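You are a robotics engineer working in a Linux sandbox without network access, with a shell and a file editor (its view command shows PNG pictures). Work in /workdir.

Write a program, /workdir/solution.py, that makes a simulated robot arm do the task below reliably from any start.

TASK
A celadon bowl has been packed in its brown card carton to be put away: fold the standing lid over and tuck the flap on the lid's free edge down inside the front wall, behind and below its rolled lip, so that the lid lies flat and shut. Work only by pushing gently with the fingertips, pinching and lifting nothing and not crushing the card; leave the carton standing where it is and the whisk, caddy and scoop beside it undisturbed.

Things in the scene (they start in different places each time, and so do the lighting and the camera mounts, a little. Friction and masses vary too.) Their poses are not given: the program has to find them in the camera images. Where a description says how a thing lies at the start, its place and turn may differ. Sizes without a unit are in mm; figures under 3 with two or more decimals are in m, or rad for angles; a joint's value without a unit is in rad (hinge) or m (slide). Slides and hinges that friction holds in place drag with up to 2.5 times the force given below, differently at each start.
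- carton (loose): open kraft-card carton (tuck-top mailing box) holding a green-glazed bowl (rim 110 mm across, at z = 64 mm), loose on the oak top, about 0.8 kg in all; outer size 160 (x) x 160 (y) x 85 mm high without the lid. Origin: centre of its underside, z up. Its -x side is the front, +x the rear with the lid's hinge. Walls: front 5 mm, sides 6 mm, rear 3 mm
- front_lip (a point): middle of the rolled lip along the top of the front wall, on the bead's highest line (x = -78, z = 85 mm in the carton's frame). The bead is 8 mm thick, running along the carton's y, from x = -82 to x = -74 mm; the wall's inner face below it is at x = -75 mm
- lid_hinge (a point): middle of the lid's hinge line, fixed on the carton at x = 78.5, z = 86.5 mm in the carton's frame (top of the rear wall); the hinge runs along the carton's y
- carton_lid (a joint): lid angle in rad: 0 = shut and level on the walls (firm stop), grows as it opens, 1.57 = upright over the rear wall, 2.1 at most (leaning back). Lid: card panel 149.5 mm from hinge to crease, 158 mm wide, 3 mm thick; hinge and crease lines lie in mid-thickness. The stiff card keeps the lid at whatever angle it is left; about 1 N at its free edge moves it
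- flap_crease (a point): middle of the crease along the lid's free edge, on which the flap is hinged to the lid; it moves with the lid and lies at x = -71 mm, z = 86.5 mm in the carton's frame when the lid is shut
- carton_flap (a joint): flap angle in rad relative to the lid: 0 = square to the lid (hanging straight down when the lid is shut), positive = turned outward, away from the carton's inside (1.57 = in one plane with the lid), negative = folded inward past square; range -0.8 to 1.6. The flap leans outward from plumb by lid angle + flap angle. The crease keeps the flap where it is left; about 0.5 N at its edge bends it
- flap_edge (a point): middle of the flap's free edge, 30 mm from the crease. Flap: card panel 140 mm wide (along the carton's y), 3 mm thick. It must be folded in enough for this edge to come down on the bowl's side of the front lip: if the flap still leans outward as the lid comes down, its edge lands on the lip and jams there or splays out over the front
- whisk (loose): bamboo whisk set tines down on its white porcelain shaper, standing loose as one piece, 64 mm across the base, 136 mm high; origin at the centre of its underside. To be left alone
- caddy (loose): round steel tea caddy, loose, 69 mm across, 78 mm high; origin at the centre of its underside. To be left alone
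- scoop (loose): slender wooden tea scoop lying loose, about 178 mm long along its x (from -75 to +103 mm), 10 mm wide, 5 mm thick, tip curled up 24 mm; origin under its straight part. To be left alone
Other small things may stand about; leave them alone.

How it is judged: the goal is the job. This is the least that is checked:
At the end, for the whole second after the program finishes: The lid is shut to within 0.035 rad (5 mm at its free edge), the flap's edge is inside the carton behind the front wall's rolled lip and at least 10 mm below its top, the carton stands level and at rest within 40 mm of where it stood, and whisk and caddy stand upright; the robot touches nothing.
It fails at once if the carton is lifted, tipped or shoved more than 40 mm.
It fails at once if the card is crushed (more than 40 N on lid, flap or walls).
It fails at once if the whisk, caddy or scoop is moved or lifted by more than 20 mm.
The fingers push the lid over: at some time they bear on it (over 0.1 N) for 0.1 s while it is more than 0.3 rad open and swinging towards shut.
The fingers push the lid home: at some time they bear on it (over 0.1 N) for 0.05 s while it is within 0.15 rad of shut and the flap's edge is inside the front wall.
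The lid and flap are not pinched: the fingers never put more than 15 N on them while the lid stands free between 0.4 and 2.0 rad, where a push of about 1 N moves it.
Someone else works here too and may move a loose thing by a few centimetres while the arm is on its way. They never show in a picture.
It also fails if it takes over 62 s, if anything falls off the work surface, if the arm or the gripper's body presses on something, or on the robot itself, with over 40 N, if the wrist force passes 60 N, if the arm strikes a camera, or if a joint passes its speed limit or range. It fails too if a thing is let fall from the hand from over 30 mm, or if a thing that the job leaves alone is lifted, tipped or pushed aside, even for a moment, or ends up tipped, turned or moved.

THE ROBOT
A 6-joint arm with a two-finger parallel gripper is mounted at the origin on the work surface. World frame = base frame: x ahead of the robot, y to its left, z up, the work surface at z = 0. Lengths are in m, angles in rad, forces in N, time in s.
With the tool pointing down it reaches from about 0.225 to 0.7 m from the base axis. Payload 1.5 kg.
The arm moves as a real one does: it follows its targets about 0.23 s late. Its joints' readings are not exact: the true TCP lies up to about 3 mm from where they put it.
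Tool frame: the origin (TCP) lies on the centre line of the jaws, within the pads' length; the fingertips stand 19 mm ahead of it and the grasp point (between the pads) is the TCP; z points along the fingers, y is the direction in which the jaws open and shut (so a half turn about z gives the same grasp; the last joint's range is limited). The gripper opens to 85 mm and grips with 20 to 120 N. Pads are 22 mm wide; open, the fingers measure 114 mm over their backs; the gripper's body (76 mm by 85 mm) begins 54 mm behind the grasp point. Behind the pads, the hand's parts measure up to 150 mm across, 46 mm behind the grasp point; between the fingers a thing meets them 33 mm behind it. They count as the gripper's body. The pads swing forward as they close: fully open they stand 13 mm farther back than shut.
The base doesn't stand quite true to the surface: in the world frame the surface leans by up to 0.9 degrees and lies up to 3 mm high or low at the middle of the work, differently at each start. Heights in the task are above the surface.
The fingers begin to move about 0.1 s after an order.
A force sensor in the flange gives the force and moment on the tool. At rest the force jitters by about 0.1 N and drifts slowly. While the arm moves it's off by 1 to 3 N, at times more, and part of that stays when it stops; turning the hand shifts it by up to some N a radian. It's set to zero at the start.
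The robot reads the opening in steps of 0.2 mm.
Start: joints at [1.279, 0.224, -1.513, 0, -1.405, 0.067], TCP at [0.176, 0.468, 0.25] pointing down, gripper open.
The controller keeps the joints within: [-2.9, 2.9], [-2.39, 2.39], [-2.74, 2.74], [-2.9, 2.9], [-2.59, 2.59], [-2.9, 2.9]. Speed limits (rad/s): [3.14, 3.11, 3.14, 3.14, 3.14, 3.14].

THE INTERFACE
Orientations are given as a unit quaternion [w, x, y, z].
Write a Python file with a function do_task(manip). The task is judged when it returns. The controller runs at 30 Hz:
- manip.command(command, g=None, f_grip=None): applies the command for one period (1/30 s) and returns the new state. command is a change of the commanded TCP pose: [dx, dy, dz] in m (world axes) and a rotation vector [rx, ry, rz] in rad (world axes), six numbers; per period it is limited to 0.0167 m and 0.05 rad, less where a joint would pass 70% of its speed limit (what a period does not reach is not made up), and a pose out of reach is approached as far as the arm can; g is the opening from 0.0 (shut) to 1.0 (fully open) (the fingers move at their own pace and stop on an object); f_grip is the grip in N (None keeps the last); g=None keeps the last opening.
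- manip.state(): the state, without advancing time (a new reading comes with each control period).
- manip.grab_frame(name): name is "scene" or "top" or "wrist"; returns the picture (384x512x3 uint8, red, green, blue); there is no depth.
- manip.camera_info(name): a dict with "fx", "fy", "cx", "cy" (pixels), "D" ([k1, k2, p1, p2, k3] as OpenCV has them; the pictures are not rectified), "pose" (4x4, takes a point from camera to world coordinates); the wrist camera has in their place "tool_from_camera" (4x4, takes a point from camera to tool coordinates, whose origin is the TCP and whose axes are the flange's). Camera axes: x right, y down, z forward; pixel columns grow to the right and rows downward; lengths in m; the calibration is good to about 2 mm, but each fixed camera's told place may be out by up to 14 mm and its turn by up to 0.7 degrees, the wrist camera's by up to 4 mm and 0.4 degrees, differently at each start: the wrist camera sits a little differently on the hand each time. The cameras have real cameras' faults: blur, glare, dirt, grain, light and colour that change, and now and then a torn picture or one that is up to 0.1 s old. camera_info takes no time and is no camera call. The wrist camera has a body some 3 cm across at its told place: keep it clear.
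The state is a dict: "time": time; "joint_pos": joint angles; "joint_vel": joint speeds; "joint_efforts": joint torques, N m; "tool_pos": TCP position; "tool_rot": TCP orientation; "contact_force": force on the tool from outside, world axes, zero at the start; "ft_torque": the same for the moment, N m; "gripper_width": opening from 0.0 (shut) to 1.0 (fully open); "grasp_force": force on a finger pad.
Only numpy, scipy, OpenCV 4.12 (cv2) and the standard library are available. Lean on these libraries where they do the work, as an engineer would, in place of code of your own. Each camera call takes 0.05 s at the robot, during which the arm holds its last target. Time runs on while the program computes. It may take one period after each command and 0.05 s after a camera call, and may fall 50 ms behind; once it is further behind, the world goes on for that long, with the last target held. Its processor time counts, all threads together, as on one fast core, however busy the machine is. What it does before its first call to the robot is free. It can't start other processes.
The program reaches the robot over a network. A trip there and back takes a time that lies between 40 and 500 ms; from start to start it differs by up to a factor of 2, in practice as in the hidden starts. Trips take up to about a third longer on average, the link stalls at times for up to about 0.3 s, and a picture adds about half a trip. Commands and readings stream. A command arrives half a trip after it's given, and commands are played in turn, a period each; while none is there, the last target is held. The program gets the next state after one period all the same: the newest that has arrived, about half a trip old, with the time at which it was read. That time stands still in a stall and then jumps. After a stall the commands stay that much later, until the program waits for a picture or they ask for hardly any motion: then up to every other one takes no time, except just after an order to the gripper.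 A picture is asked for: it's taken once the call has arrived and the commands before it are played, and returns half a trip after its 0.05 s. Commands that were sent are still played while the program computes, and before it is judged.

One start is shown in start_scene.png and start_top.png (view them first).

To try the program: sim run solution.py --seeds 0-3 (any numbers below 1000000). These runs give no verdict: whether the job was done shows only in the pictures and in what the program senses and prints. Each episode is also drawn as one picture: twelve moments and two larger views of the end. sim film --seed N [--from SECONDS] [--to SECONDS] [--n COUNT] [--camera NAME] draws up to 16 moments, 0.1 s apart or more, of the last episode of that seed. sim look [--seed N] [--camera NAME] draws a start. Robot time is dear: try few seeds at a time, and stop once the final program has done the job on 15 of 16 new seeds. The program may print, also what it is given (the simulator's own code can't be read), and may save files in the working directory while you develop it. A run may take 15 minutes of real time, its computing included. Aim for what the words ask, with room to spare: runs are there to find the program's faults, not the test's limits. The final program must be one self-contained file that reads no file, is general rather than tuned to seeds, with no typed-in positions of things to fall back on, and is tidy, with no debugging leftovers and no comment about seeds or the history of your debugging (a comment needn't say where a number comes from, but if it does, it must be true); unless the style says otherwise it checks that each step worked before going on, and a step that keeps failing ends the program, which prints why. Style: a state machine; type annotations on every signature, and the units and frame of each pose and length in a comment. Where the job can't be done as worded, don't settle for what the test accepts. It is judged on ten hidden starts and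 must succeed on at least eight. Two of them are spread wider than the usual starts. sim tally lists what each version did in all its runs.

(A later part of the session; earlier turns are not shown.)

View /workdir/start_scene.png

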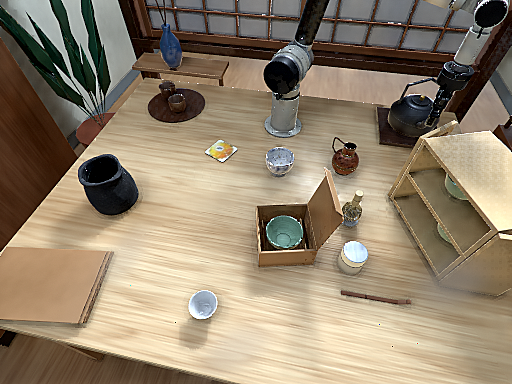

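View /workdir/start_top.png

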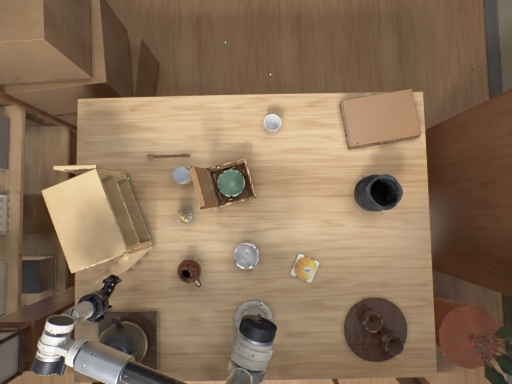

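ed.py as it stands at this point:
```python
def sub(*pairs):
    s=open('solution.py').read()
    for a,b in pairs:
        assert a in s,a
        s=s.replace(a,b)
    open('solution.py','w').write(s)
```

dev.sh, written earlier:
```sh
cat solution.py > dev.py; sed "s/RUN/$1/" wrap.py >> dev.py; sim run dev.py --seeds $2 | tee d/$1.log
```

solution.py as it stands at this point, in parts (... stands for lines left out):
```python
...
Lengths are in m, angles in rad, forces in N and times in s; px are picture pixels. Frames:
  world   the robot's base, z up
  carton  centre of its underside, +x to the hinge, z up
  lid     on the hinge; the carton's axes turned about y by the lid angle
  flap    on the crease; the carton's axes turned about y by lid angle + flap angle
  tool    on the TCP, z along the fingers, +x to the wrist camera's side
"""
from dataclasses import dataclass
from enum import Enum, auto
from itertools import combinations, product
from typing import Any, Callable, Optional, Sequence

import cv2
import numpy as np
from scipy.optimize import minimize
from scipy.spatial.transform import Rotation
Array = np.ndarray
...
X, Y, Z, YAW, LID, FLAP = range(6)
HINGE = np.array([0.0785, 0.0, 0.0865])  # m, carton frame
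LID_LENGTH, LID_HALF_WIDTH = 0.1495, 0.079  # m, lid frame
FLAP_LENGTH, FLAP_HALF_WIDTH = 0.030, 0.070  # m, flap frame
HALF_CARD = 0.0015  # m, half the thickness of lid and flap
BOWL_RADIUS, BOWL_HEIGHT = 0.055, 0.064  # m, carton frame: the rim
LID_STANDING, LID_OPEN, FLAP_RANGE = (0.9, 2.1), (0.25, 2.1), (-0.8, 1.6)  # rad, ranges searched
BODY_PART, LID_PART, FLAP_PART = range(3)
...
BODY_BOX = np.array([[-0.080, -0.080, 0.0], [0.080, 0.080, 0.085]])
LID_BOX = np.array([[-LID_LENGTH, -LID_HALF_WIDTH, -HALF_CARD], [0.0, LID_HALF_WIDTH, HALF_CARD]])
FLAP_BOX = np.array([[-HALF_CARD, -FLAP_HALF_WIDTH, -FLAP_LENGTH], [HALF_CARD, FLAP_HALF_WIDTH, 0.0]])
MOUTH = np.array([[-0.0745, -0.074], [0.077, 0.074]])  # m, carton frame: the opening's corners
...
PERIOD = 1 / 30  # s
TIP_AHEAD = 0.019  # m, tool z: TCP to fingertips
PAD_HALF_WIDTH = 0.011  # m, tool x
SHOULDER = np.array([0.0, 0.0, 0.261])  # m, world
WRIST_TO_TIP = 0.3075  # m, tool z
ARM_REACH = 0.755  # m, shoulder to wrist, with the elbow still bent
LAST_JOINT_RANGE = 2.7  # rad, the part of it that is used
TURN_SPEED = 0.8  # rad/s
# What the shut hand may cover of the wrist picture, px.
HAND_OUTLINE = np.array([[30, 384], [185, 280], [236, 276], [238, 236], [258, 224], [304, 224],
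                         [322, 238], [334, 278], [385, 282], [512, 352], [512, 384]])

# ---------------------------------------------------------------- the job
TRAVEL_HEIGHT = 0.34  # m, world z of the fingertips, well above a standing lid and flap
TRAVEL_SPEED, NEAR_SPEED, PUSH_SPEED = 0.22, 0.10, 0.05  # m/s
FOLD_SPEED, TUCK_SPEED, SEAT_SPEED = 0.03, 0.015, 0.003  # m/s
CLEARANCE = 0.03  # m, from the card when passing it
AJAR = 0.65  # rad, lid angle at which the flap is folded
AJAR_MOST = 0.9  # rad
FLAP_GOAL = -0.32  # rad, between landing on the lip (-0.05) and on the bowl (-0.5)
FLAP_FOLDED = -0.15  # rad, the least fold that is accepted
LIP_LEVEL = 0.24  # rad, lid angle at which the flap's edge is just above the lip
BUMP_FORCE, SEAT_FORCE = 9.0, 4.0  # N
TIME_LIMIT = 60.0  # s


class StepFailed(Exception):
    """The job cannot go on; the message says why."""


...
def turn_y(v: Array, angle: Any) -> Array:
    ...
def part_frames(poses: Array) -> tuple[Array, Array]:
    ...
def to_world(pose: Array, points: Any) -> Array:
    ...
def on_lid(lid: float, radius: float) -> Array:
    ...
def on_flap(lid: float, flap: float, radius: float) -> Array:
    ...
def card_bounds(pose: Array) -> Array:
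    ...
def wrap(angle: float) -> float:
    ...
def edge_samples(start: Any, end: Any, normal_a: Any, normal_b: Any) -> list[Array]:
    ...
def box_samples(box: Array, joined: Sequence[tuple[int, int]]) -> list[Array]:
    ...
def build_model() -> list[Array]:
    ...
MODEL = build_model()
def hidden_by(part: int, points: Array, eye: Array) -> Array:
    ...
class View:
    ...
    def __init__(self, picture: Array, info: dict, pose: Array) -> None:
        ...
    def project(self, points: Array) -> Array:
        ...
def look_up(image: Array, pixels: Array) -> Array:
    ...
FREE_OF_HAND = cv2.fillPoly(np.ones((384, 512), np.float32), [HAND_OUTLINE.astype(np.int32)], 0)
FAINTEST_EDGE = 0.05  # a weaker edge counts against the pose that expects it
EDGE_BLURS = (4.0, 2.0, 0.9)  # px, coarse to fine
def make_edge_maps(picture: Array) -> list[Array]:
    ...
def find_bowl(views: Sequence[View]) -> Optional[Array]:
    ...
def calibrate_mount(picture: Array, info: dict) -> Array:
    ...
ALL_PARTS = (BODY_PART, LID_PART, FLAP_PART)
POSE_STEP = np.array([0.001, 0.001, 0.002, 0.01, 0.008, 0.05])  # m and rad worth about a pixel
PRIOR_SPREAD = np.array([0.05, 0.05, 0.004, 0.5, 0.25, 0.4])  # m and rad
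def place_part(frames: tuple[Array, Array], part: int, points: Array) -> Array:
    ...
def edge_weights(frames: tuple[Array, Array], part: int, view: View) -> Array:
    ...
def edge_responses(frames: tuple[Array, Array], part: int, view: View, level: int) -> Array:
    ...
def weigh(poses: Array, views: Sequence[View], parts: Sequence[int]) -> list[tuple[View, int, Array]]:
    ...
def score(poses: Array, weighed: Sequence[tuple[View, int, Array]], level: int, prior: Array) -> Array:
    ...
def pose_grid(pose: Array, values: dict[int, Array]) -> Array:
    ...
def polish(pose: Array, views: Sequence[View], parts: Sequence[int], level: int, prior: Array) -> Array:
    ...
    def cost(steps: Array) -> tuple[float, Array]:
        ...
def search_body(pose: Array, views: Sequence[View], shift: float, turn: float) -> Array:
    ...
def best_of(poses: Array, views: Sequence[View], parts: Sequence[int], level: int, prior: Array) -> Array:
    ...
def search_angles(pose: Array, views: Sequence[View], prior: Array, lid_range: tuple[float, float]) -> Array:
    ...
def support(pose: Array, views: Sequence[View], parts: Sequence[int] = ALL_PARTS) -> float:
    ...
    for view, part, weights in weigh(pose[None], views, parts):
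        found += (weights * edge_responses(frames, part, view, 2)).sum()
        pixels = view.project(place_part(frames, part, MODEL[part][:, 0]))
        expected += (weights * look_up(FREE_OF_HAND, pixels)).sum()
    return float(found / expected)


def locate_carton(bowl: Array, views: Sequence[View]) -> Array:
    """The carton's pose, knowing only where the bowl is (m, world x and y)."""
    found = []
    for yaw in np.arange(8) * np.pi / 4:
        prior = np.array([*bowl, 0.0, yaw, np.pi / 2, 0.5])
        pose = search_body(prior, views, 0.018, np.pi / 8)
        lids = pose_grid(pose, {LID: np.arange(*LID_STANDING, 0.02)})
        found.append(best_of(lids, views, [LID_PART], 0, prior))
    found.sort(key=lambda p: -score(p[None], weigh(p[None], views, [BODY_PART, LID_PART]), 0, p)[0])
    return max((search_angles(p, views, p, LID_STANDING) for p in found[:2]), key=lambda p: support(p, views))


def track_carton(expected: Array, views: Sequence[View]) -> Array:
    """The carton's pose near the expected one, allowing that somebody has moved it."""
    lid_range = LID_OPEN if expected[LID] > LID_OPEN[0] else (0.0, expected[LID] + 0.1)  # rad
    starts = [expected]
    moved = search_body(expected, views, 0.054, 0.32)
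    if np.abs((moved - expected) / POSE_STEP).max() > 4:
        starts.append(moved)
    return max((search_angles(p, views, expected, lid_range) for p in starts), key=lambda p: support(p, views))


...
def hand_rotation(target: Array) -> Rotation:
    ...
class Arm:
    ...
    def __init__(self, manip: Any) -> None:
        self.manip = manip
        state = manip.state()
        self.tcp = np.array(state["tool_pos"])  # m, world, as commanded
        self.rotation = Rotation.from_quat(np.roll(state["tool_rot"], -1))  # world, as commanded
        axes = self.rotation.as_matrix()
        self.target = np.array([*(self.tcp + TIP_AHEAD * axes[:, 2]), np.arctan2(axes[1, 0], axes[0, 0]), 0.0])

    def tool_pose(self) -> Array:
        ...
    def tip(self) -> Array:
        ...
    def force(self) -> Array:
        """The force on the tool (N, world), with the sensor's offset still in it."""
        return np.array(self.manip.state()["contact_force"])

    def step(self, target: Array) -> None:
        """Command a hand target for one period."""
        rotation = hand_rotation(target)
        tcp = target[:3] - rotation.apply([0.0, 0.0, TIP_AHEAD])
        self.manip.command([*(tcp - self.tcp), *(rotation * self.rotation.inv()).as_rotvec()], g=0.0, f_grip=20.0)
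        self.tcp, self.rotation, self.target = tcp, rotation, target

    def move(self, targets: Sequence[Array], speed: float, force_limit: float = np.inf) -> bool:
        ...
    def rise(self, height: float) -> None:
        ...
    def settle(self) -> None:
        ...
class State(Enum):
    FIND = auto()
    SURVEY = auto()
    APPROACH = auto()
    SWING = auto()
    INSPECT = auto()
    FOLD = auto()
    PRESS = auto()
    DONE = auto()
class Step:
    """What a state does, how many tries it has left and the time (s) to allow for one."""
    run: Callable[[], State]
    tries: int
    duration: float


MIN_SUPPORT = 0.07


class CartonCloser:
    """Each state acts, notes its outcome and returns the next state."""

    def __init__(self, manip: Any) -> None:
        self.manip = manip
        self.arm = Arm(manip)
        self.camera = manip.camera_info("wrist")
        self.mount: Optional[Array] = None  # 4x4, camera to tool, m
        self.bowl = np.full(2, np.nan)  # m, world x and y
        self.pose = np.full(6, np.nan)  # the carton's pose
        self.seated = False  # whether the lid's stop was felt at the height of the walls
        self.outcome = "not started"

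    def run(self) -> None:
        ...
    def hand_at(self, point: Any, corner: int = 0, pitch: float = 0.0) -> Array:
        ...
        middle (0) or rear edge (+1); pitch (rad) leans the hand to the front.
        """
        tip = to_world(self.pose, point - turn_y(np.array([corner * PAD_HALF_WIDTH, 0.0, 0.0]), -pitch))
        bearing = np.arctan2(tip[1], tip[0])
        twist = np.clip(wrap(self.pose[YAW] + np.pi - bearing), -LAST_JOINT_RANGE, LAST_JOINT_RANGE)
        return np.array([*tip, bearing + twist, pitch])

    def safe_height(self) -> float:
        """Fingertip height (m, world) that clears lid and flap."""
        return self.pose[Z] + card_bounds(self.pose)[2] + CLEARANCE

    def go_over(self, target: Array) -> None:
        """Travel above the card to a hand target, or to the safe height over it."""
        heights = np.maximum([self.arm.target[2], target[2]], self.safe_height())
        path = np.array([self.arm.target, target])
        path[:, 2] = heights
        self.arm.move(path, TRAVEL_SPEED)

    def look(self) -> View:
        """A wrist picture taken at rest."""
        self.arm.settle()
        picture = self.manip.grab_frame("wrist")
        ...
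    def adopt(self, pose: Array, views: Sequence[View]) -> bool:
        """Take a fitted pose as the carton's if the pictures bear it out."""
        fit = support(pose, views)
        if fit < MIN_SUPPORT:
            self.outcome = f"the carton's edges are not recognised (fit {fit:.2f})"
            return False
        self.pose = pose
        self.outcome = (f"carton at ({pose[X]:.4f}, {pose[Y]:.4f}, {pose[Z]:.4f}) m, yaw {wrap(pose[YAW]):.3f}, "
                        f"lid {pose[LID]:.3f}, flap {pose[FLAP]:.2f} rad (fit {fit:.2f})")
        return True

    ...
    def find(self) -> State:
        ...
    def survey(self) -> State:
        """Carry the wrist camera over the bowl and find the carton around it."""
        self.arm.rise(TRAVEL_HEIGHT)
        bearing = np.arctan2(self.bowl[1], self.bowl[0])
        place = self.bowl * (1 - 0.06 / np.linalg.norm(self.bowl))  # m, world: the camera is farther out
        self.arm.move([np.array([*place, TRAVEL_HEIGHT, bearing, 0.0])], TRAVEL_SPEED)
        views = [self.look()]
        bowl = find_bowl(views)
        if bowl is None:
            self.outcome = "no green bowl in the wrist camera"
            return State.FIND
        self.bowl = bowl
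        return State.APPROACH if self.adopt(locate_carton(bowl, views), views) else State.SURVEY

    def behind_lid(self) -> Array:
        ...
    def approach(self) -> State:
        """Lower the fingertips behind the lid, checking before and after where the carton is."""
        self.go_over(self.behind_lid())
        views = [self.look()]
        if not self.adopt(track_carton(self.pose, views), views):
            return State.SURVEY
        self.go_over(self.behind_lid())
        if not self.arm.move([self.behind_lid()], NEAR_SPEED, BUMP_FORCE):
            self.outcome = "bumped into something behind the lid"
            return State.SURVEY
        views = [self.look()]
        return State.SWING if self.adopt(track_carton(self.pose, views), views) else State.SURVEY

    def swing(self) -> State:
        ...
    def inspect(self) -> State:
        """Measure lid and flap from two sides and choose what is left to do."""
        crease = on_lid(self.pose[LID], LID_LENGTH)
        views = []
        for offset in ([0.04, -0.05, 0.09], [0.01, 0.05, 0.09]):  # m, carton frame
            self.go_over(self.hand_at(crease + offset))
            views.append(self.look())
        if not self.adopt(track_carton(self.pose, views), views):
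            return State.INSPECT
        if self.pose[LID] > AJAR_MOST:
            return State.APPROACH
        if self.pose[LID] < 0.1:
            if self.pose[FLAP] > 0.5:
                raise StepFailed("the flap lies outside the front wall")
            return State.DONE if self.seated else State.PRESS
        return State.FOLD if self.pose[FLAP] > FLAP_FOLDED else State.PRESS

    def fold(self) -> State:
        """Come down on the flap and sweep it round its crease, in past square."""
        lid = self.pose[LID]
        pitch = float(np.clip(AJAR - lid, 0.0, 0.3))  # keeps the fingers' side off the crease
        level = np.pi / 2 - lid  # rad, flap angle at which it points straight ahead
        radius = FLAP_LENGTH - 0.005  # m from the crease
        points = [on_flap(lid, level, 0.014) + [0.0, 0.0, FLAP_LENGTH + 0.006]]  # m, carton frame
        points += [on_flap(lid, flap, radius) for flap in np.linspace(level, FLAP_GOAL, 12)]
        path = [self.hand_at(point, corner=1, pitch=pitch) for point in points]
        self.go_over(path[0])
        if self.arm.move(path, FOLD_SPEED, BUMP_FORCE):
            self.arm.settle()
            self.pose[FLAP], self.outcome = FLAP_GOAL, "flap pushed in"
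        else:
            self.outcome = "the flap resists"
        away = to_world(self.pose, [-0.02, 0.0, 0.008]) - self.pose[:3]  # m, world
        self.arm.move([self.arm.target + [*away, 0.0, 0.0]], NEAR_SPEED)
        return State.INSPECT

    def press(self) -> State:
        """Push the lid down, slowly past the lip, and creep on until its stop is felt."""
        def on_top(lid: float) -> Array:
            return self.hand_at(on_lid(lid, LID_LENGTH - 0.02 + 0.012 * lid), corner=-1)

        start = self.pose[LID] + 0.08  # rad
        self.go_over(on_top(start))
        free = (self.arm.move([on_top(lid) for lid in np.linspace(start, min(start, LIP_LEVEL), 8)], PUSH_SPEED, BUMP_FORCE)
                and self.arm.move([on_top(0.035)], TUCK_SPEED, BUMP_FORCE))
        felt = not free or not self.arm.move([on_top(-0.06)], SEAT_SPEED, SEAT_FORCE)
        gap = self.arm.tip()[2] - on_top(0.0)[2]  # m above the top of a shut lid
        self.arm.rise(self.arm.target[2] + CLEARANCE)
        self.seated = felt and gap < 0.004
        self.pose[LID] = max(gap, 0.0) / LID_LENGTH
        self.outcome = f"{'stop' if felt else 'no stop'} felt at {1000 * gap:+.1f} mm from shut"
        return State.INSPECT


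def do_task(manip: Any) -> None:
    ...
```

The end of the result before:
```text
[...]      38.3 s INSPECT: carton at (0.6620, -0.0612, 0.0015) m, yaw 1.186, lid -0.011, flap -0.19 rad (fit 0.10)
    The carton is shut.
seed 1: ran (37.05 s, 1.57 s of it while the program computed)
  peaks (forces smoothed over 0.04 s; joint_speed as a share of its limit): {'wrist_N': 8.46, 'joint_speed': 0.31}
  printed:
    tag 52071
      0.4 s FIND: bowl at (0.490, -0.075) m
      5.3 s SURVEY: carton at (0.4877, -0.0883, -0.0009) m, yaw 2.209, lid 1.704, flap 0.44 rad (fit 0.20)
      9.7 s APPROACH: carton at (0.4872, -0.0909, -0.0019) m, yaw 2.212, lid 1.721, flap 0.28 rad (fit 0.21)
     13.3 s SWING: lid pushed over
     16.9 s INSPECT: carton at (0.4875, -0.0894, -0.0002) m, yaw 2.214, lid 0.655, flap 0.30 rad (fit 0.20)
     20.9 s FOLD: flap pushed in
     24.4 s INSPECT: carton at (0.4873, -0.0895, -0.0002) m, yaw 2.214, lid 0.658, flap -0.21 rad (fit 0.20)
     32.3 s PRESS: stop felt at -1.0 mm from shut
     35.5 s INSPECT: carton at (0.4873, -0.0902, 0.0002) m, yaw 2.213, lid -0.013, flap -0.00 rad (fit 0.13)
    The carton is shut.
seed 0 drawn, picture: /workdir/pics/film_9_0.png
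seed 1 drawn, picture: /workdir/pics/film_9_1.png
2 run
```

```bash
cd /workdir; cat > t2.py <<'E'
import pickle,sys,numpy as np,cv2,solution as S,viz
ims=[]
for t in sys.argv[1:]:
    info,fr,log,calls=pickle.load(open(f'd/{t}.pkl','rb'))
    for n,e,vs,r,a in calls:
        for p,T in vs: ims.append(viz.draw(S.View(p,info['wrist'],T),r,1.3))
while len(ims)%3: ims.append(ims[0]*0)
cv2.imwrite('m.png',np.vstack([np.hstack(ims[i:i+3]) for i in range(0,len(ims),3)]))
E
python3 t2.py b_87337
cat > t3.py <<'E'
import pickle,sys,numpy as np,cv2
ims=[]
for t in sys.argv[1:]:
    info,fr,log,calls=pickle.load(open(f'd/{t}.pkl','rb'))
    im=np.full((300,1600,3),255,np.uint8)
    T=np.array([l[1]['time'] for l in log]);F=np.array([l[1]['contact_force'] for l in log]);z=np.array([l[1]['tool_pos'][2] for l in log])
    F-=F[np.searchsorted(T,9)]
    for k in range(-10,16,5): cv2.line(im,(0,180-k*10),(1600,180-k*10),(200,200,200))
    for k in range(0,55,5): cv2.line(im,(k*30,0),(k*30,300),(200,200,200))
    for y,c in ((180-F[:,0]*10,(0,0,255)),(180-F[:,1]*10,(0,160,0)),(180-F[:,2]*10,(255,0,0)),(360-z*1000,(0,0,0))):
        cv2.polylines(im,[np.c_[T*30,y].astype(np.int32)],False,c)
    cv2.putText(im,t,(5,290),0,.5,0);ims.append(im)
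cv2.imwrite('m2.png',np.vstack(ims))
E
python3 t3.py b_87337 b_52071
```

View /workdir/pics/film_9_0.png

View /workdir/m.png

View /workdir/m2.png

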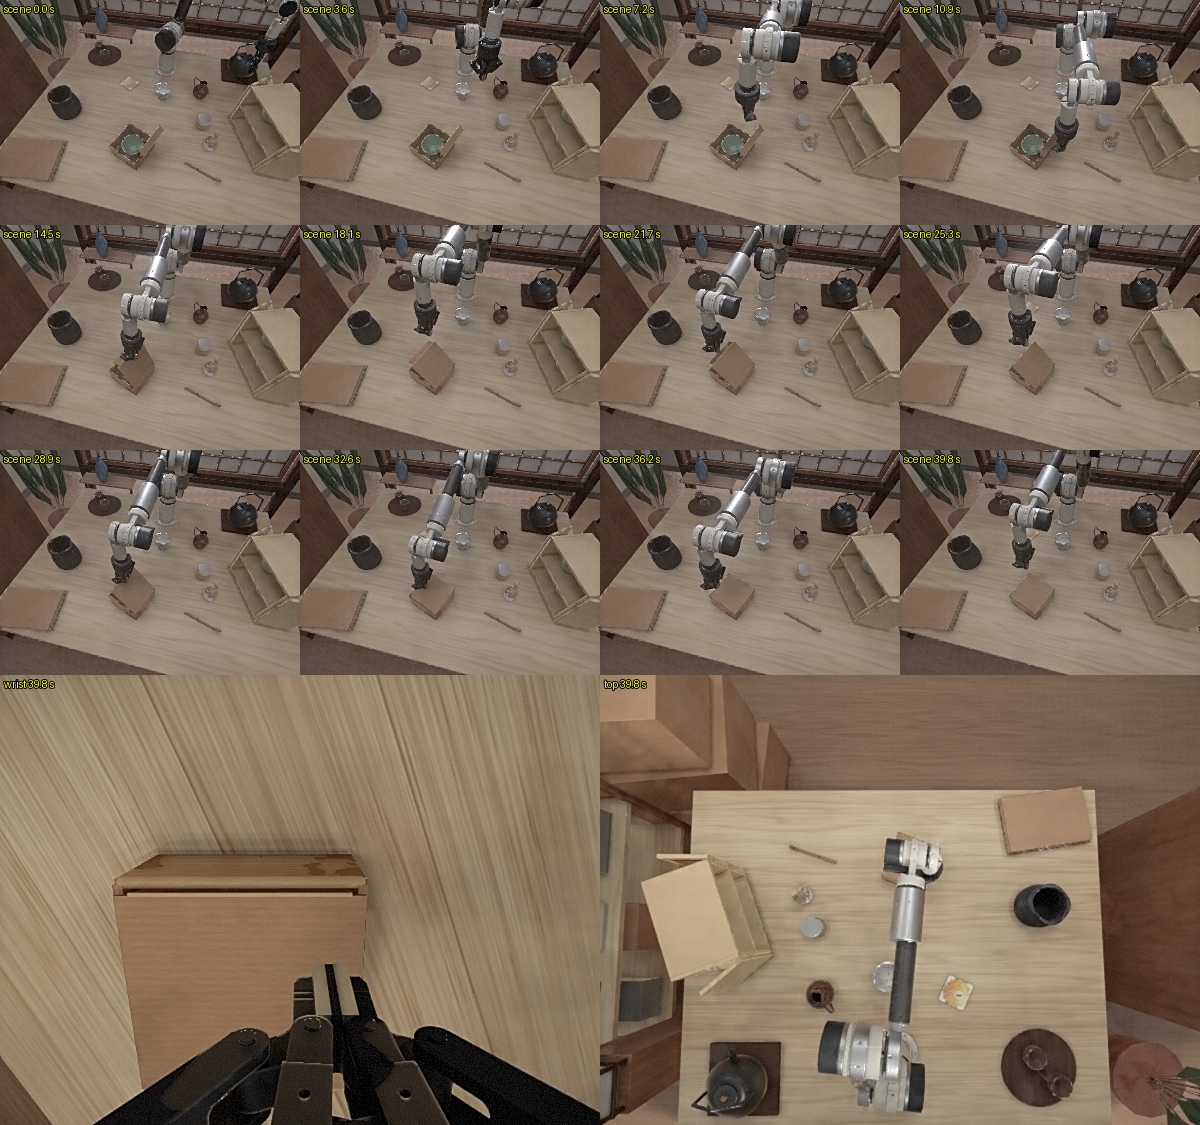

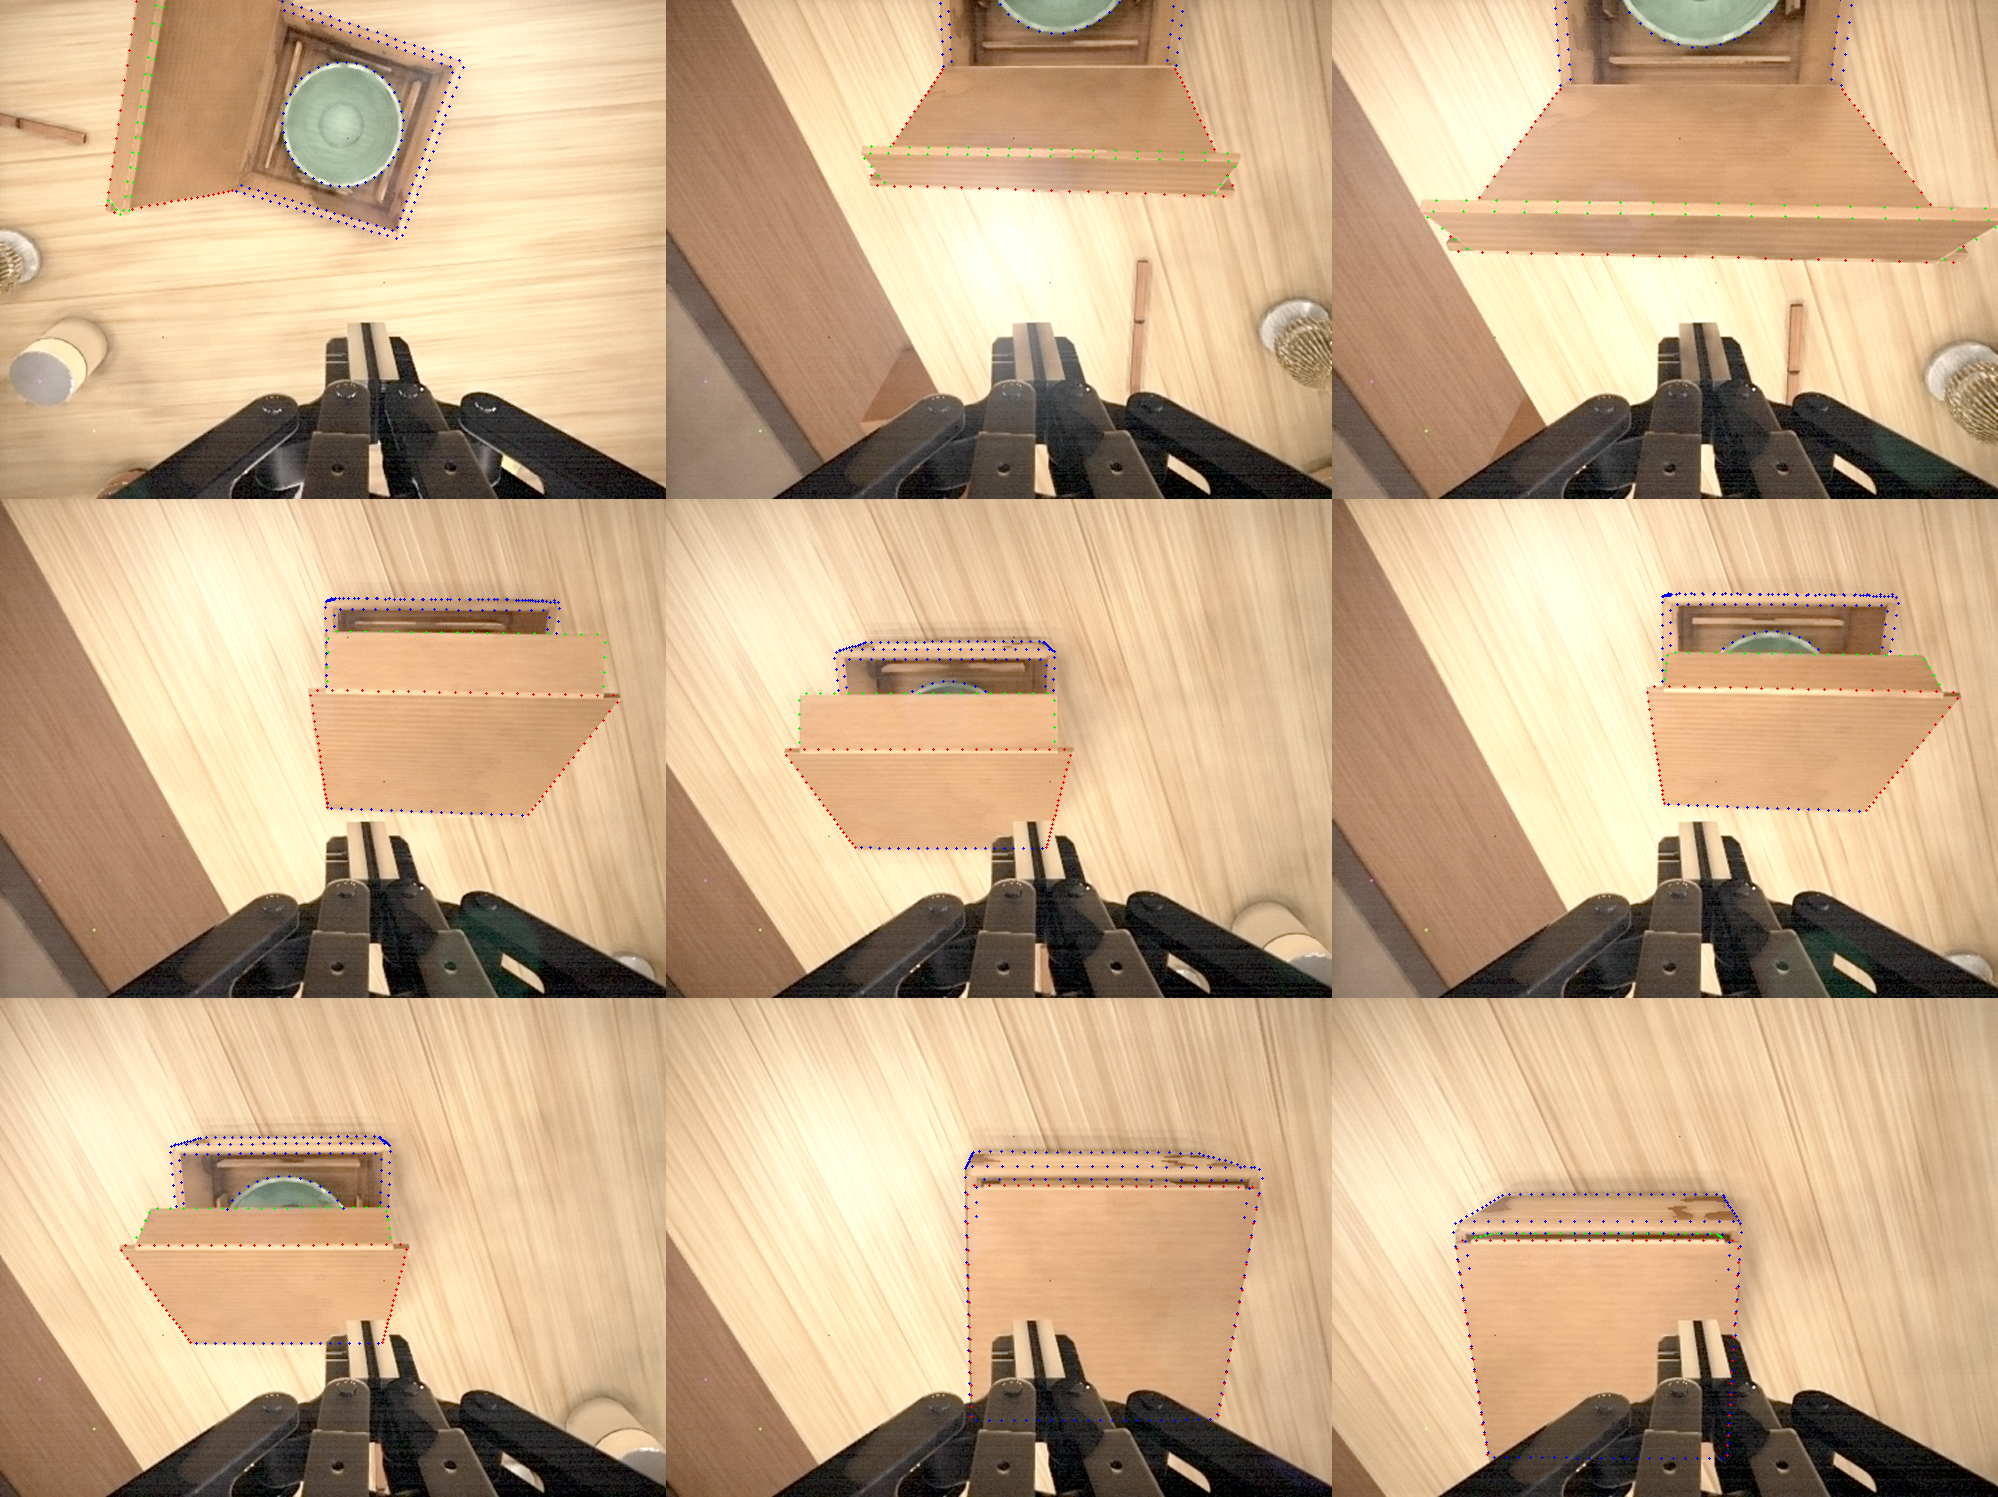

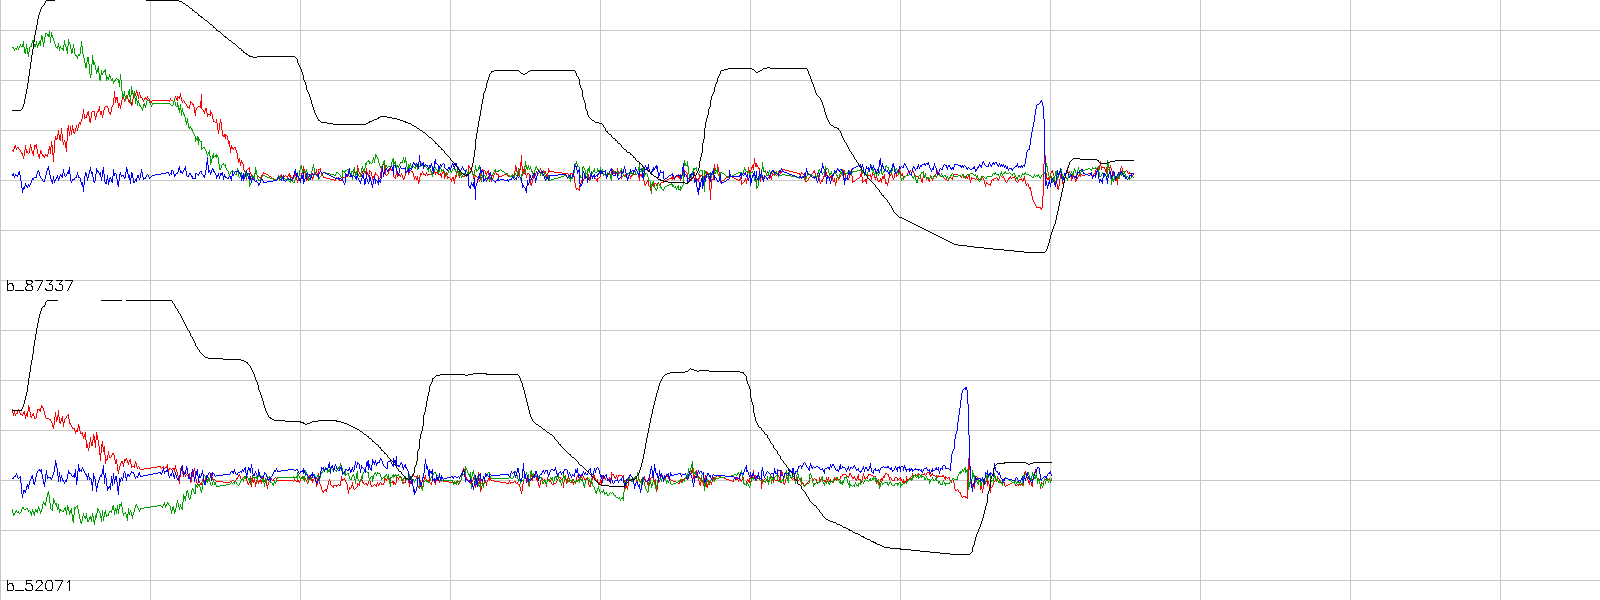

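```bash
cd /workdir; python3 - <<'E'
from ed import sub
sub(("from dataclasses","from collections import deque\nfrom dataclasses"),
("TRAVEL_HEIGHT = 0.34  # m, world z of the fingertips, well above a standing lid and flap",
 "SURVEY_HEIGHT = 0.37  # m, world z of the fingertips\nHOVER_HEIGHT = 0.295  # m, world z of the fingertips, above lid and flap at any angle"),
("TRAVEL_HEIGHT","SURVEY_HEIGHT"),
("FLAP_FOLDED = -0.15  # rad, the least fold that is accepted","FLAP_OVERPUSH = 0.07  # rad, added to each try: the flap ends short of where it is pushed\nFLAP_FOLDED = -0.15  # rad, the least fold that is accepted\nFLAP_SPLAYED = 1.1  # rad, beyond which it would lie over the lip of a shut carton\nLID_SHUT, LID_TUCKED = 0.02, 0.12  # rad; below the second the flap's edge is past the lip"),
("TIME_LIMIT =","MIN_SUPPORT = 0.05  # least mean edge strength of a fit that is believed\nTIME_LIMIT ="),
("MIN_SUPPORT = 0.07\n\n\n",""),
('''axes[0, 0]), 0.0])
''','''axes[0, 0]), 0.0])
        self.forces = deque([np.array(state["contact_force"])], maxlen=5)  # N, world
'''),
('''        """The force on the tool (N, world), with the sensor's offset still in it."""
        return np.array(self.manip.state()["contact_force"])''','''        """The force on the tool (N, world), free of spikes but not of the sensor's offset."""
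        return np.median(self.forces, 0)'''),
('''        self.manip.command([*(tcp - self.tcp), *(rotation * self.rotation.inv()).as_rotvec()], g=0.0, f_grip=20.0)
''','''        change = [*(tcp - self.tcp), *(rotation * self.rotation.inv()).as_rotvec()]  # m and rad, world
        self.forces.append(np.array(self.manip.command(change, g=0.0, f_grip=20.0)["contact_force"]))
'''),
("fit = support(pose, views)","fit = min(support(pose, views, [BODY_PART]), support(pose, views, [LID_PART, FLAP_PART]))"),
('''        self.go_over(self.behind_lid())
        views = [self.look()]
''','''        self.go_over(self.behind_lid(), HOVER_HEIGHT)
        views = [self.look()]
'''),
('''    def safe_height(self) -> float:
        """Fingertip height (m, world) that clears lid and flap."""
        return self.pose[Z] + card_bounds(self.pose)[2] + CLEARANCE

    def go_over(self, target: Array) -> None:
        """Travel above the card to a hand target, or to the safe height over it."""
        heights = np.maximum([self.arm.target[2], target[2]], self.safe_height())
        path = np.array([self.arm.target, target])
        path[:, 2] = heights
''','''    def go_over(self, target: Array, least_height: float = 0.0) -> None:
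        """Travel to or over a hand target, keeping above the card and a least height (m, world)."""
        height = max(self.pose[Z] + card_bounds(self.pose)[2] + CLEARANCE, least_height)  # m, world
        self.arm.rise(height)
        self.arm.move([np.array([*target[:2], max(target[2], height), *target[3:]])], TRAVEL_SPEED)
'''),
("        self.arm.move(path, TRAVEL_SPEED)\n",""),
('''        return State.SWING if self.adopt(track_carton(self.pose, views), views) else State.SURVEY
''','''        if not self.adopt(track_carton(self.pose, views), views):
            return State.SURVEY
        miss = np.linalg.norm((self.behind_lid() - self.arm.target)[:3])  # m; large if the carton was moved
        return State.SWING if miss < 0.02 else State.APPROACH
'''),
('''        if self.pose[LID] < 0.1:
            if self.pose[FLAP] > 0.5:
                raise StepFailed("the flap lies outside the front wall")
            return State.DONE if self.seated else State.PRESS''','''        if self.seated or self.pose[LID] < LID_TUCKED:
            if self.pose[FLAP] > FLAP_SPLAYED:
                raise StepFailed("the flap lies outside the front wall")
            return State.DONE if self.seated and self.pose[LID] < LID_SHUT else State.PRESS'''),
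("        self.seated = False ","        self.flap_aim = FLAP_GOAL  # rad, the flap angle that a fold pushes to\n        self.seated = False "),
("        lid = self.pose[LID]\n","        self.flap_aim -= FLAP_OVERPUSH\n        lid = self.pose[LID]\n"),
("np.linspace(level, FLAP_GOAL, 12)","np.linspace(level, self.flap_aim, 12)"),
("np.clip(AJAR - lid, 0.0, 0.3))  # keeps","np.clip(0.3 - lid - self.flap_aim, 0.0, 0.35))  # rad, keeps"),
("AJAR = 0.65","AJAR = 0.68"),
)
E
bash dev.sh c 2-7
```

```text
seed 2: ran (40.47 s, 1.43 s of it while the program computed)
  peaks (forces smoothed over 0.04 s; joint_speed as a share of its limit): {'wrist_N': 10.84, 'joint_speed': 0.28}
  printed:
    tag 66868
      0.4 s FIND: bowl at (0.585, -0.190) m
      6.0 s SURVEY: carton at (0.5707, -0.1955, -0.0050) m, yaw 1.263, lid 1.812, flap 0.49 rad (fit 0.12)
     11.5 s APPROACH: carton at (0.5686, -0.1940, -0.0040) m, yaw 1.266, lid 1.810, flap 0.46 rad (fit 0.16)
     15.4 s SWING: lid pushed over
     19.4 s INSPECT: carton at (0.5695, -0.1942, -0.0046) m, yaw 1.264, lid 0.703, flap 0.48 rad (fit 0.12)
     23.4 s FOLD: flap pushed in
     27.4 s INSPECT: carton at (0.5694, -0.1942, -0.0041) m, yaw 1.261, lid 0.692, flap -0.35 rad (fit 0.14)
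     35.2 s PRESS: stop felt at -0.0 mm from shut
     38.9 s INSPECT: carton at (0.5691, -0.1946, -0.0041) m, yaw 1.269, lid -0.013, flap -0.20 rad (fit 0.07)
    The carton is shut.
seed 3: ran (39.61 s, 1.43 s of it while the program computed)
  peaks (forces smoothed over 0.04 s; joint_speed as a share of its limit): {'wrist_N': 8.91, 'joint_speed': 0.3}
  printed:
    tag 54712
      0.4 s FIND: bowl at (0.585, -0.230) m
      6.1 s SURVEY: carton at (0.5801, -0.2199, -0.0032) m, yaw 1.813, lid 1.645, flap 0.38 rad (fit 0.14)
     10.7 s APPROACH: carton at (0.5788, -0.2225, -0.0036) m, yaw 1.812, lid 1.651, flap 0.31 rad (fit 0.13)
     14.1 s SWING: lid pushed over
     18.1 s INSPECT: carton at (0.5789, -0.2220, -0.0014) m, yaw 1.811, lid 0.687, flap 0.27 rad (fit 0.19)
     22.1 s FOLD: flap pushed in
     25.9 s INSPECT: carton at (0.5789, -0.2217, -0.0013) m, yaw 1.810, lid 0.687, flap -0.24 rad (fit 0.20)
     34.5 s PRESS: stop felt at -2.5 mm from shut
     38.0 s INSPECT: carton at (0.5798, -0.2221, -0.0017) m, yaw 1.811, lid -0.013, flap 0.08 rad (fit 0.16)
    The carton is shut.
seed 4: ran (40.82 s, 1.41 s of it while the program computed)
  peaks (forces smoothed over 0.04 s; joint_speed as a share of its limit): {'wrist_N': 10.2, 'joint_speed': 0.35}
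  printed:
    tag 70350
      0.5 s FIND: bowl at (0.665, -0.110) m
      6.2 s SURVEY: carton at (0.6761, -0.1046, -0.0031) m, yaw 1.255, lid 1.829, flap 0.32 rad (fit 0.14)
     11.9 s APPROACH: carton at (0.6768, -0.1048, -0.0022) m, yaw 1.259, lid 1.826, flap 0.29 rad (fit 0.22)
     15.8 s SWING: lid pushed over
     20.0 s INSPECT: carton at (0.6767, -0.1053, -0.0011) m, yaw 1.260, lid 0.685, flap 0.22 rad (fit 0.18)
     23.9 s FOLD: flap pushed in
     28.1 s INSPECT: carton at (0.6765, -0.1051, -0.0017) m, yaw 1.260, lid 0.703, flap -0.35 rad (fit 0.17)
     35.1 s PRESS: stop felt at +2.5 mm from shut
     39.2 s INSPECT: carton at (0.6755, -0.1053, -0.0016) m, yaw 1.261, lid -0.013, flap -0.19 rad (fit 0.15)
    The carton is shut.
seed 5: ran (40.13 s, 1.45 s of it while the program computed)
  peaks (forces smoothed over 0.04 s; joint_speed as a share of its limit): {'wrist_N': 11.02, 'joint_speed': 0.37}
  printed:
    tag 41506
      0.5 s FIND: bowl at (0.655, 0.060) m
      5.6 s SURVEY: carton at (0.6535, 0.0606, -0.0044) m, yaw 1.481, lid 1.625, flap 0.39 rad (fit 0.18)
     11.4 s APPROACH: carton at (0.6515, 0.0584, -0.0008) m, yaw 1.480, lid 1.634, flap 0.27 rad (fit 0.20)
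     14.7 s SWING: lid pushed over
     18.8 s INSPECT: carton at (0.6522, 0.0597, -0.0017) m, yaw 1.476, lid 0.690, flap 0.30 rad (fit 0.19)
     22.8 s FOLD: flap pushed in
     27.0 s INSPECT: carton at (0.6526, 0.0600, -0.0027) m, yaw 1.473, lid 0.688, flap -0.33 rad (fit 0.19)
     34.5 s PRESS: stop felt at +0.8 mm from shut
     38.5 s INSPECT: carton at (0.6518, 0.0599, -0.0015) m, yaw 1.478, lid -0.019, flap -0.14 rad (fit 0.11)
    The carton is shut.
seed 6: ran (42.51 s, 1.27 s of it while the program computed)
  peaks (forces smoothed over 0.04 s; joint_speed as a share of its limit): {'wrist_N': 8.98, 'joint_speed': 0.35}
  printed:
    tag 96236
      0.5 s FIND: bowl at (0.635, -0.180) m
      6.5 s SURVEY: carton at (0.6321, -0.1791, 0.0004) m, yaw 1.573, lid 1.950, flap 0.44 rad (fit 0.11)
     11.7 s APPROACH: carton at (0.6289, -0.1823, -0.0001) m, yaw 1.576, lid 1.945, flap 0.54 rad (fit 0.15)
     15.9 s SWING: lid pushed over
     20.1 s INSPECT: carton at (0.6304, -0.1811, -0.0004) m, yaw 1.582, lid 0.704, flap 0.68 rad (fit 0.12)
     24.2 s FOLD: flap pushed in
     28.4 s INSPECT: carton at (0.6308, -0.1814, 0.0013) m, yaw 1.579, lid 0.702, flap -0.22 rad (fit 0.13)
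     36.9 s PRESS: stop felt at -1.9 mm from shut
     40.9 s INSPECT: carton at (0.6300, -0.1823, 0.0031) m, yaw 1.580, lid -0.017, flap -0.18 rad (fit 0.07)
    The carton is shut.
seed 7: ran (39.59 s, 1.38 s of it while the program computed)
  peaks (forces smoothed over 0.04 s; joint_speed as a share of its limit): {'wrist_N': 10.62, 'joint_speed': 0.3}
  printed:
    tag 58677
      0.5 s FIND: bowl at (0.465, 0.020) m
      5.2 s SURVEY: carton at (0.4710, 0.0177, -0.0004) m, yaw 1.987, lid 1.638, flap 0.42 rad (fit 0.10)
     10.2 s APPROACH: carton at (0.4704, 0.0165, -0.0002) m, yaw 1.990, lid 1.633, flap 0.42 rad (fit 0.13)
     13.6 s SWING: lid pushed over
     17.7 s INSPECT: carton at (0.4699, 0.0170, 0.0006) m, yaw 1.988, lid 0.699, flap 0.47 rad (fit 0.15)
     21.8 s FOLD: flap pushed in
     25.8 s INSPECT: carton at (0.4701, 0.0171, 0.0020) m, yaw 1.989, lid 0.681, flap -0.33 rad (fit 0.14)
     34.2 s PRESS: stop felt at -2.4 mm from shut
     38.0 s INSPECT: carton at (0.4709, 0.0157, 0.0014) m, yaw 1.987, lid -0.012, flap -0.18 rad (fit 0.08)
    The carton is shut.
seed 2 drawn, picture: /workdir/pics/film_15_2.png
seed 3 drawn, picture: /workdir/pics/film_15_3.png
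seed 4 drawn, picture: /workdir/pics/film_15_4.png
seed 5 drawn, picture: /workdir/pics/film_15_5.png
seed 6 drawn, picture: /workdir/pics/film_15_6.png
seed 7 drawn, picture: /workdir/pics/film_15_7.png
6 run
```

```bash
cd /workdir; python3 - <<'E'
from ed import sub
sub(("views, 0.054, 0.32)","views, 0.066, 0.32)"),("on_top(0.035)","on_top(0.045)"),("on_top(-0.06)","on_top(-0.08)"),
("felt and gap < 0.004","felt and gap < HEIGHT_DOUBT"),
("AJAR = 0.68","HEIGHT_DOUBT = 0.006  # m, allowed error of the carton's height as the wrist camera gives it\nAJAR = 0.68"))
E
cat > t4.py <<'E'
import os;os.environ['OMP_NUM_THREADS']=os.environ['OPENBLAS_NUM_THREADS']='1'
import pickle,glob,sys,numpy as np,cv2,solution as S
from multiprocessing import Pool
cv2.setNumThreads(1);np.set_printoptions(precision=3,suppress=True,linewidth=150)
def job(f):
    rng=np.random.default_rng(int(f[4:-4]));out=[];n=0
    info,fr,log,calls=pickle.load(open(f,'rb'))
    for i,(nm,e,vs,r,a) in enumerate(calls):
      for mode in ('move','move','move','noise','blur','tear'):
        V=[]
        for p,T in vs:
            q=p.astype(np.float32)
            if mode=='noise': q=q*.7+rng.normal(0,9,q.shape)
            if mode=='blur': q=cv2.GaussianBlur(q,(0,0),1.6)*.7+50
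            if mode=='tear' and not V: k=rng.integers(60,200);q[k:]=np.roll(q[k:],12,1)
            v=S.View(np.clip(q,0,255).astype(np.uint8),info['wrist'],T);v.edge_maps=S.make_edge_maps(v.picture);V.append(v)
        if nm=='locate_carton':
            b=S.find_bowl(V)
            if b is None: out.append(f'{f} {mode} no bowl');continue
            p=S.locate_carton(b+rng.uniform(-.01,.01,2),V)
        else:
            d=np.zeros(6)
            if mode=='move': an=rng.uniform(0,7);d[:2]=rng.uniform(.015,.055)*np.array([np.cos(an),np.sin(an)]);d[3]=rng.uniform(-.25,.25)
            if mode=='move' and i in(3,4): d[4]=rng.uniform(-.2,.2);d[5]=rng.uniform(-.6,.6)
            p=S.track_carton(e+d,V)
        err=p-r;err[3]=S.wrap(err[3]);n+=1
        s=(S.support(p,V,[0]),S.support(p,V,[1,2]))
        bad=(np.abs(err)>[.004,.004,.005,.03,.04,.12 if i==4 else .35 if i<4 else 1]).any()
        if bad or min(s)<S.MIN_SUPPORT: out.append(f'{f} {i} {mode} {"BAD" if bad else "ok"} {"ACCEPT" if min(s)>=S.MIN_SUPPORT else "rej"} {err} {np.array(s)}')
    return out,n
with Pool(4) as P: R=P.map(job,sorted(glob.glob(sys.argv[1])))
for o,n in R:
    for l in o: print(l)
print(sum(n for o,n in R))
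E
time python3 t4.py 'd/[bc]_*.pkl'
```

```text
d/b_52071.pkl 0 tear BAD ACCEPT [-0.001 -0.012  0.006  0.008  0.003  0.035] [0.1   0.207]
d/b_52071.pkl 3 blur ok rej [ 0.    -0.     0.     0.     0.001 -0.026] [0.043 0.137]
d/b_52071.pkl 3 tear BAD ACCEPT [-0.007 -0.005  0.002  0.    -0.004 -0.021] [0.12 0.18]
d/b_52071.pkl 4 blur ok rej [ 0.    -0.     0.001  0.001  0.002 -0.016] [0.037 0.139]
d/b_52071.pkl 5 noise ok rej [ 0.    -0.001  0.    -0.003  0.005 -0.2  ] [0.037 0.139]
d/b_52071.pkl 5 blur ok rej [ 0.    -0.    -0.    -0.002  0.004 -0.019] [0.036 0.078]
d/b_87337.pkl 0 blur BAD rej [ 0.002  0.004 -0.006  0.011 -0.011 -0.006] [0.015 0.09 ]
d/b_87337.pkl 0 tear BAD ACCEPT [-0.003 -0.011 -0.012 -0.002 -0.002  0.526] [0.054 0.135]
d/b_87337.pkl 5 blur ok rej [-0.    -0.001 -0.     0.     0.003 -0.012] [0.038 0.089]
d/b_87337.pkl 5 tear BAD rej [-0.007  0.006  0.002  0.006 -0.013  0.092] [0.045 0.089]
d/c_41506.pkl 0 tear BAD ACCEPT [ 0.    -0.016 -0.004  0.009  0.046 -0.039] [0.137 0.2  ]
d/c_41506.pkl 2 move BAD rej [-0.001  0.001 -0.003 -0.066 -0.029  0.018] [0.098 0.009]
d/c_41506.pkl 2 move BAD ACCEPT [-0.004 -0.051  0.001  0.014  0.379 -0.671] [0.054 0.143]
d/c_41506.pkl 5 blur ok rej [-0.    -0.001 -0.001  0.001  0.01  -0.029] [0.043 0.099]
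d/c_41506.pkl 5 tear ok rej [ 0.    -0.    -0.001 -0.003 -0.008 -0.013] [0.05  0.081]
d/c_54712.pkl 0 move BAD ACCEPT [ 0.001  0.005 -0.018 -0.003  0.011 -0.091] [0.119 0.214]
d/c_54712.pkl 0 blur BAD rej [ 0.     0.004 -0.013 -0.004  0.002 -0.021] [0.041 0.085]
d/c_54712.pkl 2 move BAD rej [ 0.03  -0.041  0.001 -0.141  0.285 -0.252] [ 0.018 -0.005]
d/c_54712.pkl 3 move BAD ACCEPT [ 0.002  0.001 -0.007 -0.001  0.012  0.793] [0.105 0.082]
d/c_54712.pkl 5 blur ok rej [ 0.    -0.001 -0.    -0.     0.004 -0.027] [0.083 0.038]
d/c_58677.pkl 0 blur BAD rej [-0.002  0.005 -0.003  0.003 -0.03   0.032] [0.014 0.072]
d/c_58677.pkl 1 blur ok rej [ 0.    -0.001  0.001 -0.001  0.002 -0.002] [0.048 0.096]
d/c_58677.pkl 2 move BAD rej [-0.046 -0.034  0.    -0.288 -0.288  0.02 ] [0.053 0.032]
d/c_58677.pkl 2 blur ok rej [ 0.    -0.     0.001  0.     0.004 -0.031] [0.082 0.045]
d/c_58677.pkl 3 move BAD ACCEPT [-0.007 -0.003  0.     0.004  0.004  0.193] [0.073 0.076]
d/c_58677.pkl 3 noise BAD ACCEPT [-0.    -0.    -0.    -0.001  0.004  0.363] [0.118 0.121]
d/c_58677.pkl 5 noise ok rej [ 0.    -0.    -0.     0.007  0.005 -0.006] [0.028 0.147]
d/c_58677.pkl 5 blur ok rej [ 0.    -0.    -0.     0.001  0.007 -0.002] [0.034 0.077]
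d/c_58677.pkl 5 tear ok rej [ 0.     0.001 -0.     0.001 -0.016  0.025] [0.02  0.056]
d/c_66868.pkl 0 blur ok rej [ 0.     0.     0.001  0.    -0.002  0.001] [0.032 0.079]
d/c_66868.pkl 0 tear BAD ACCEPT [-0.005 -0.015 -0.001  0.01   0.046 -0.036] [0.093 0.173]
d/c_66868.pkl 3 blur ok rej [-0.    -0.001  0.001  0.001 -0.011 -0.17 ] [0.03  0.076]
d/c_66868.pkl 4 blur ok rej [-0.    -0.     0.     0.    -0.002 -0.013] [0.042 0.097]
d/c_66868.pkl 5 noise ok rej [-0.    -0.     0.     0.004  0.    -0.099] [0.048 0.157]
d/c_66868.pkl 5 blur ok rej [-0.    -0.001 -0.    -0.002  0.005  0.   ] [0.023 0.076]
d/c_66868.pkl 5 tear BAD rej [-0.008  0.002  0.001  0.009  0.    -0.004] [0.022 0.106]
d/c_70350.pkl 2 move BAD rej [-0.026 -0.04  -0.    -0.162 -0.03  -0.011] [0.    0.027]
d/c_96236.pkl 0 noise BAD ACCEPT [ 0.002 -0.002 -0.013  0.006 -0.042  0.753] [0.123 0.068]
d/c_96236.pkl 0 blur BAD rej [ 0.002  0.003 -0.018 -1.555 -0.345 -0.525] [0.052 0.036]
d/c_96236.pkl 0 tear BAD ACCEPT [ 0.    -0.    -0.003  0.006 -0.078  0.122] [0.127 0.107]
d/c_96236.pkl 3 move BAD ACCEPT [ 0.001  0.006  0.004 -0.004 -0.056  0.088] [0.058 0.179]
d/c_96236.pkl 3 move BAD ACCEPT [ 0.001  0.006  0.004 -0.004 -0.056  0.084] [0.058 0.179]
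d/c_96236.pkl 3 blur ok rej [ 0.001 -0.     0.001 -0.005  0.003 -0.066] [0.044 0.101]
d/c_96236.pkl 4 move BAD ACCEPT [-0.002  0.005 -0.006  0.002 -0.025  0.08 ] [0.051 0.119]
d/c_96236.pkl 5 noise ok rej [-0.    -0.001 -0.     0.003  0.004 -0.019] [0.047 0.136]
d/c_96236.pkl 5 blur ok rej [-0.    -0.001 -0.001  0.     0.012 -0.016] [0.032 0.084]
d/c_96236.pkl 5 tear BAD rej [-0.009 -0.     0.001  0.003 -0.004 -0.002] [0.025 0.107]
288

real	0m36.948s
user	2m12.467s
sys	0m10.495s
```

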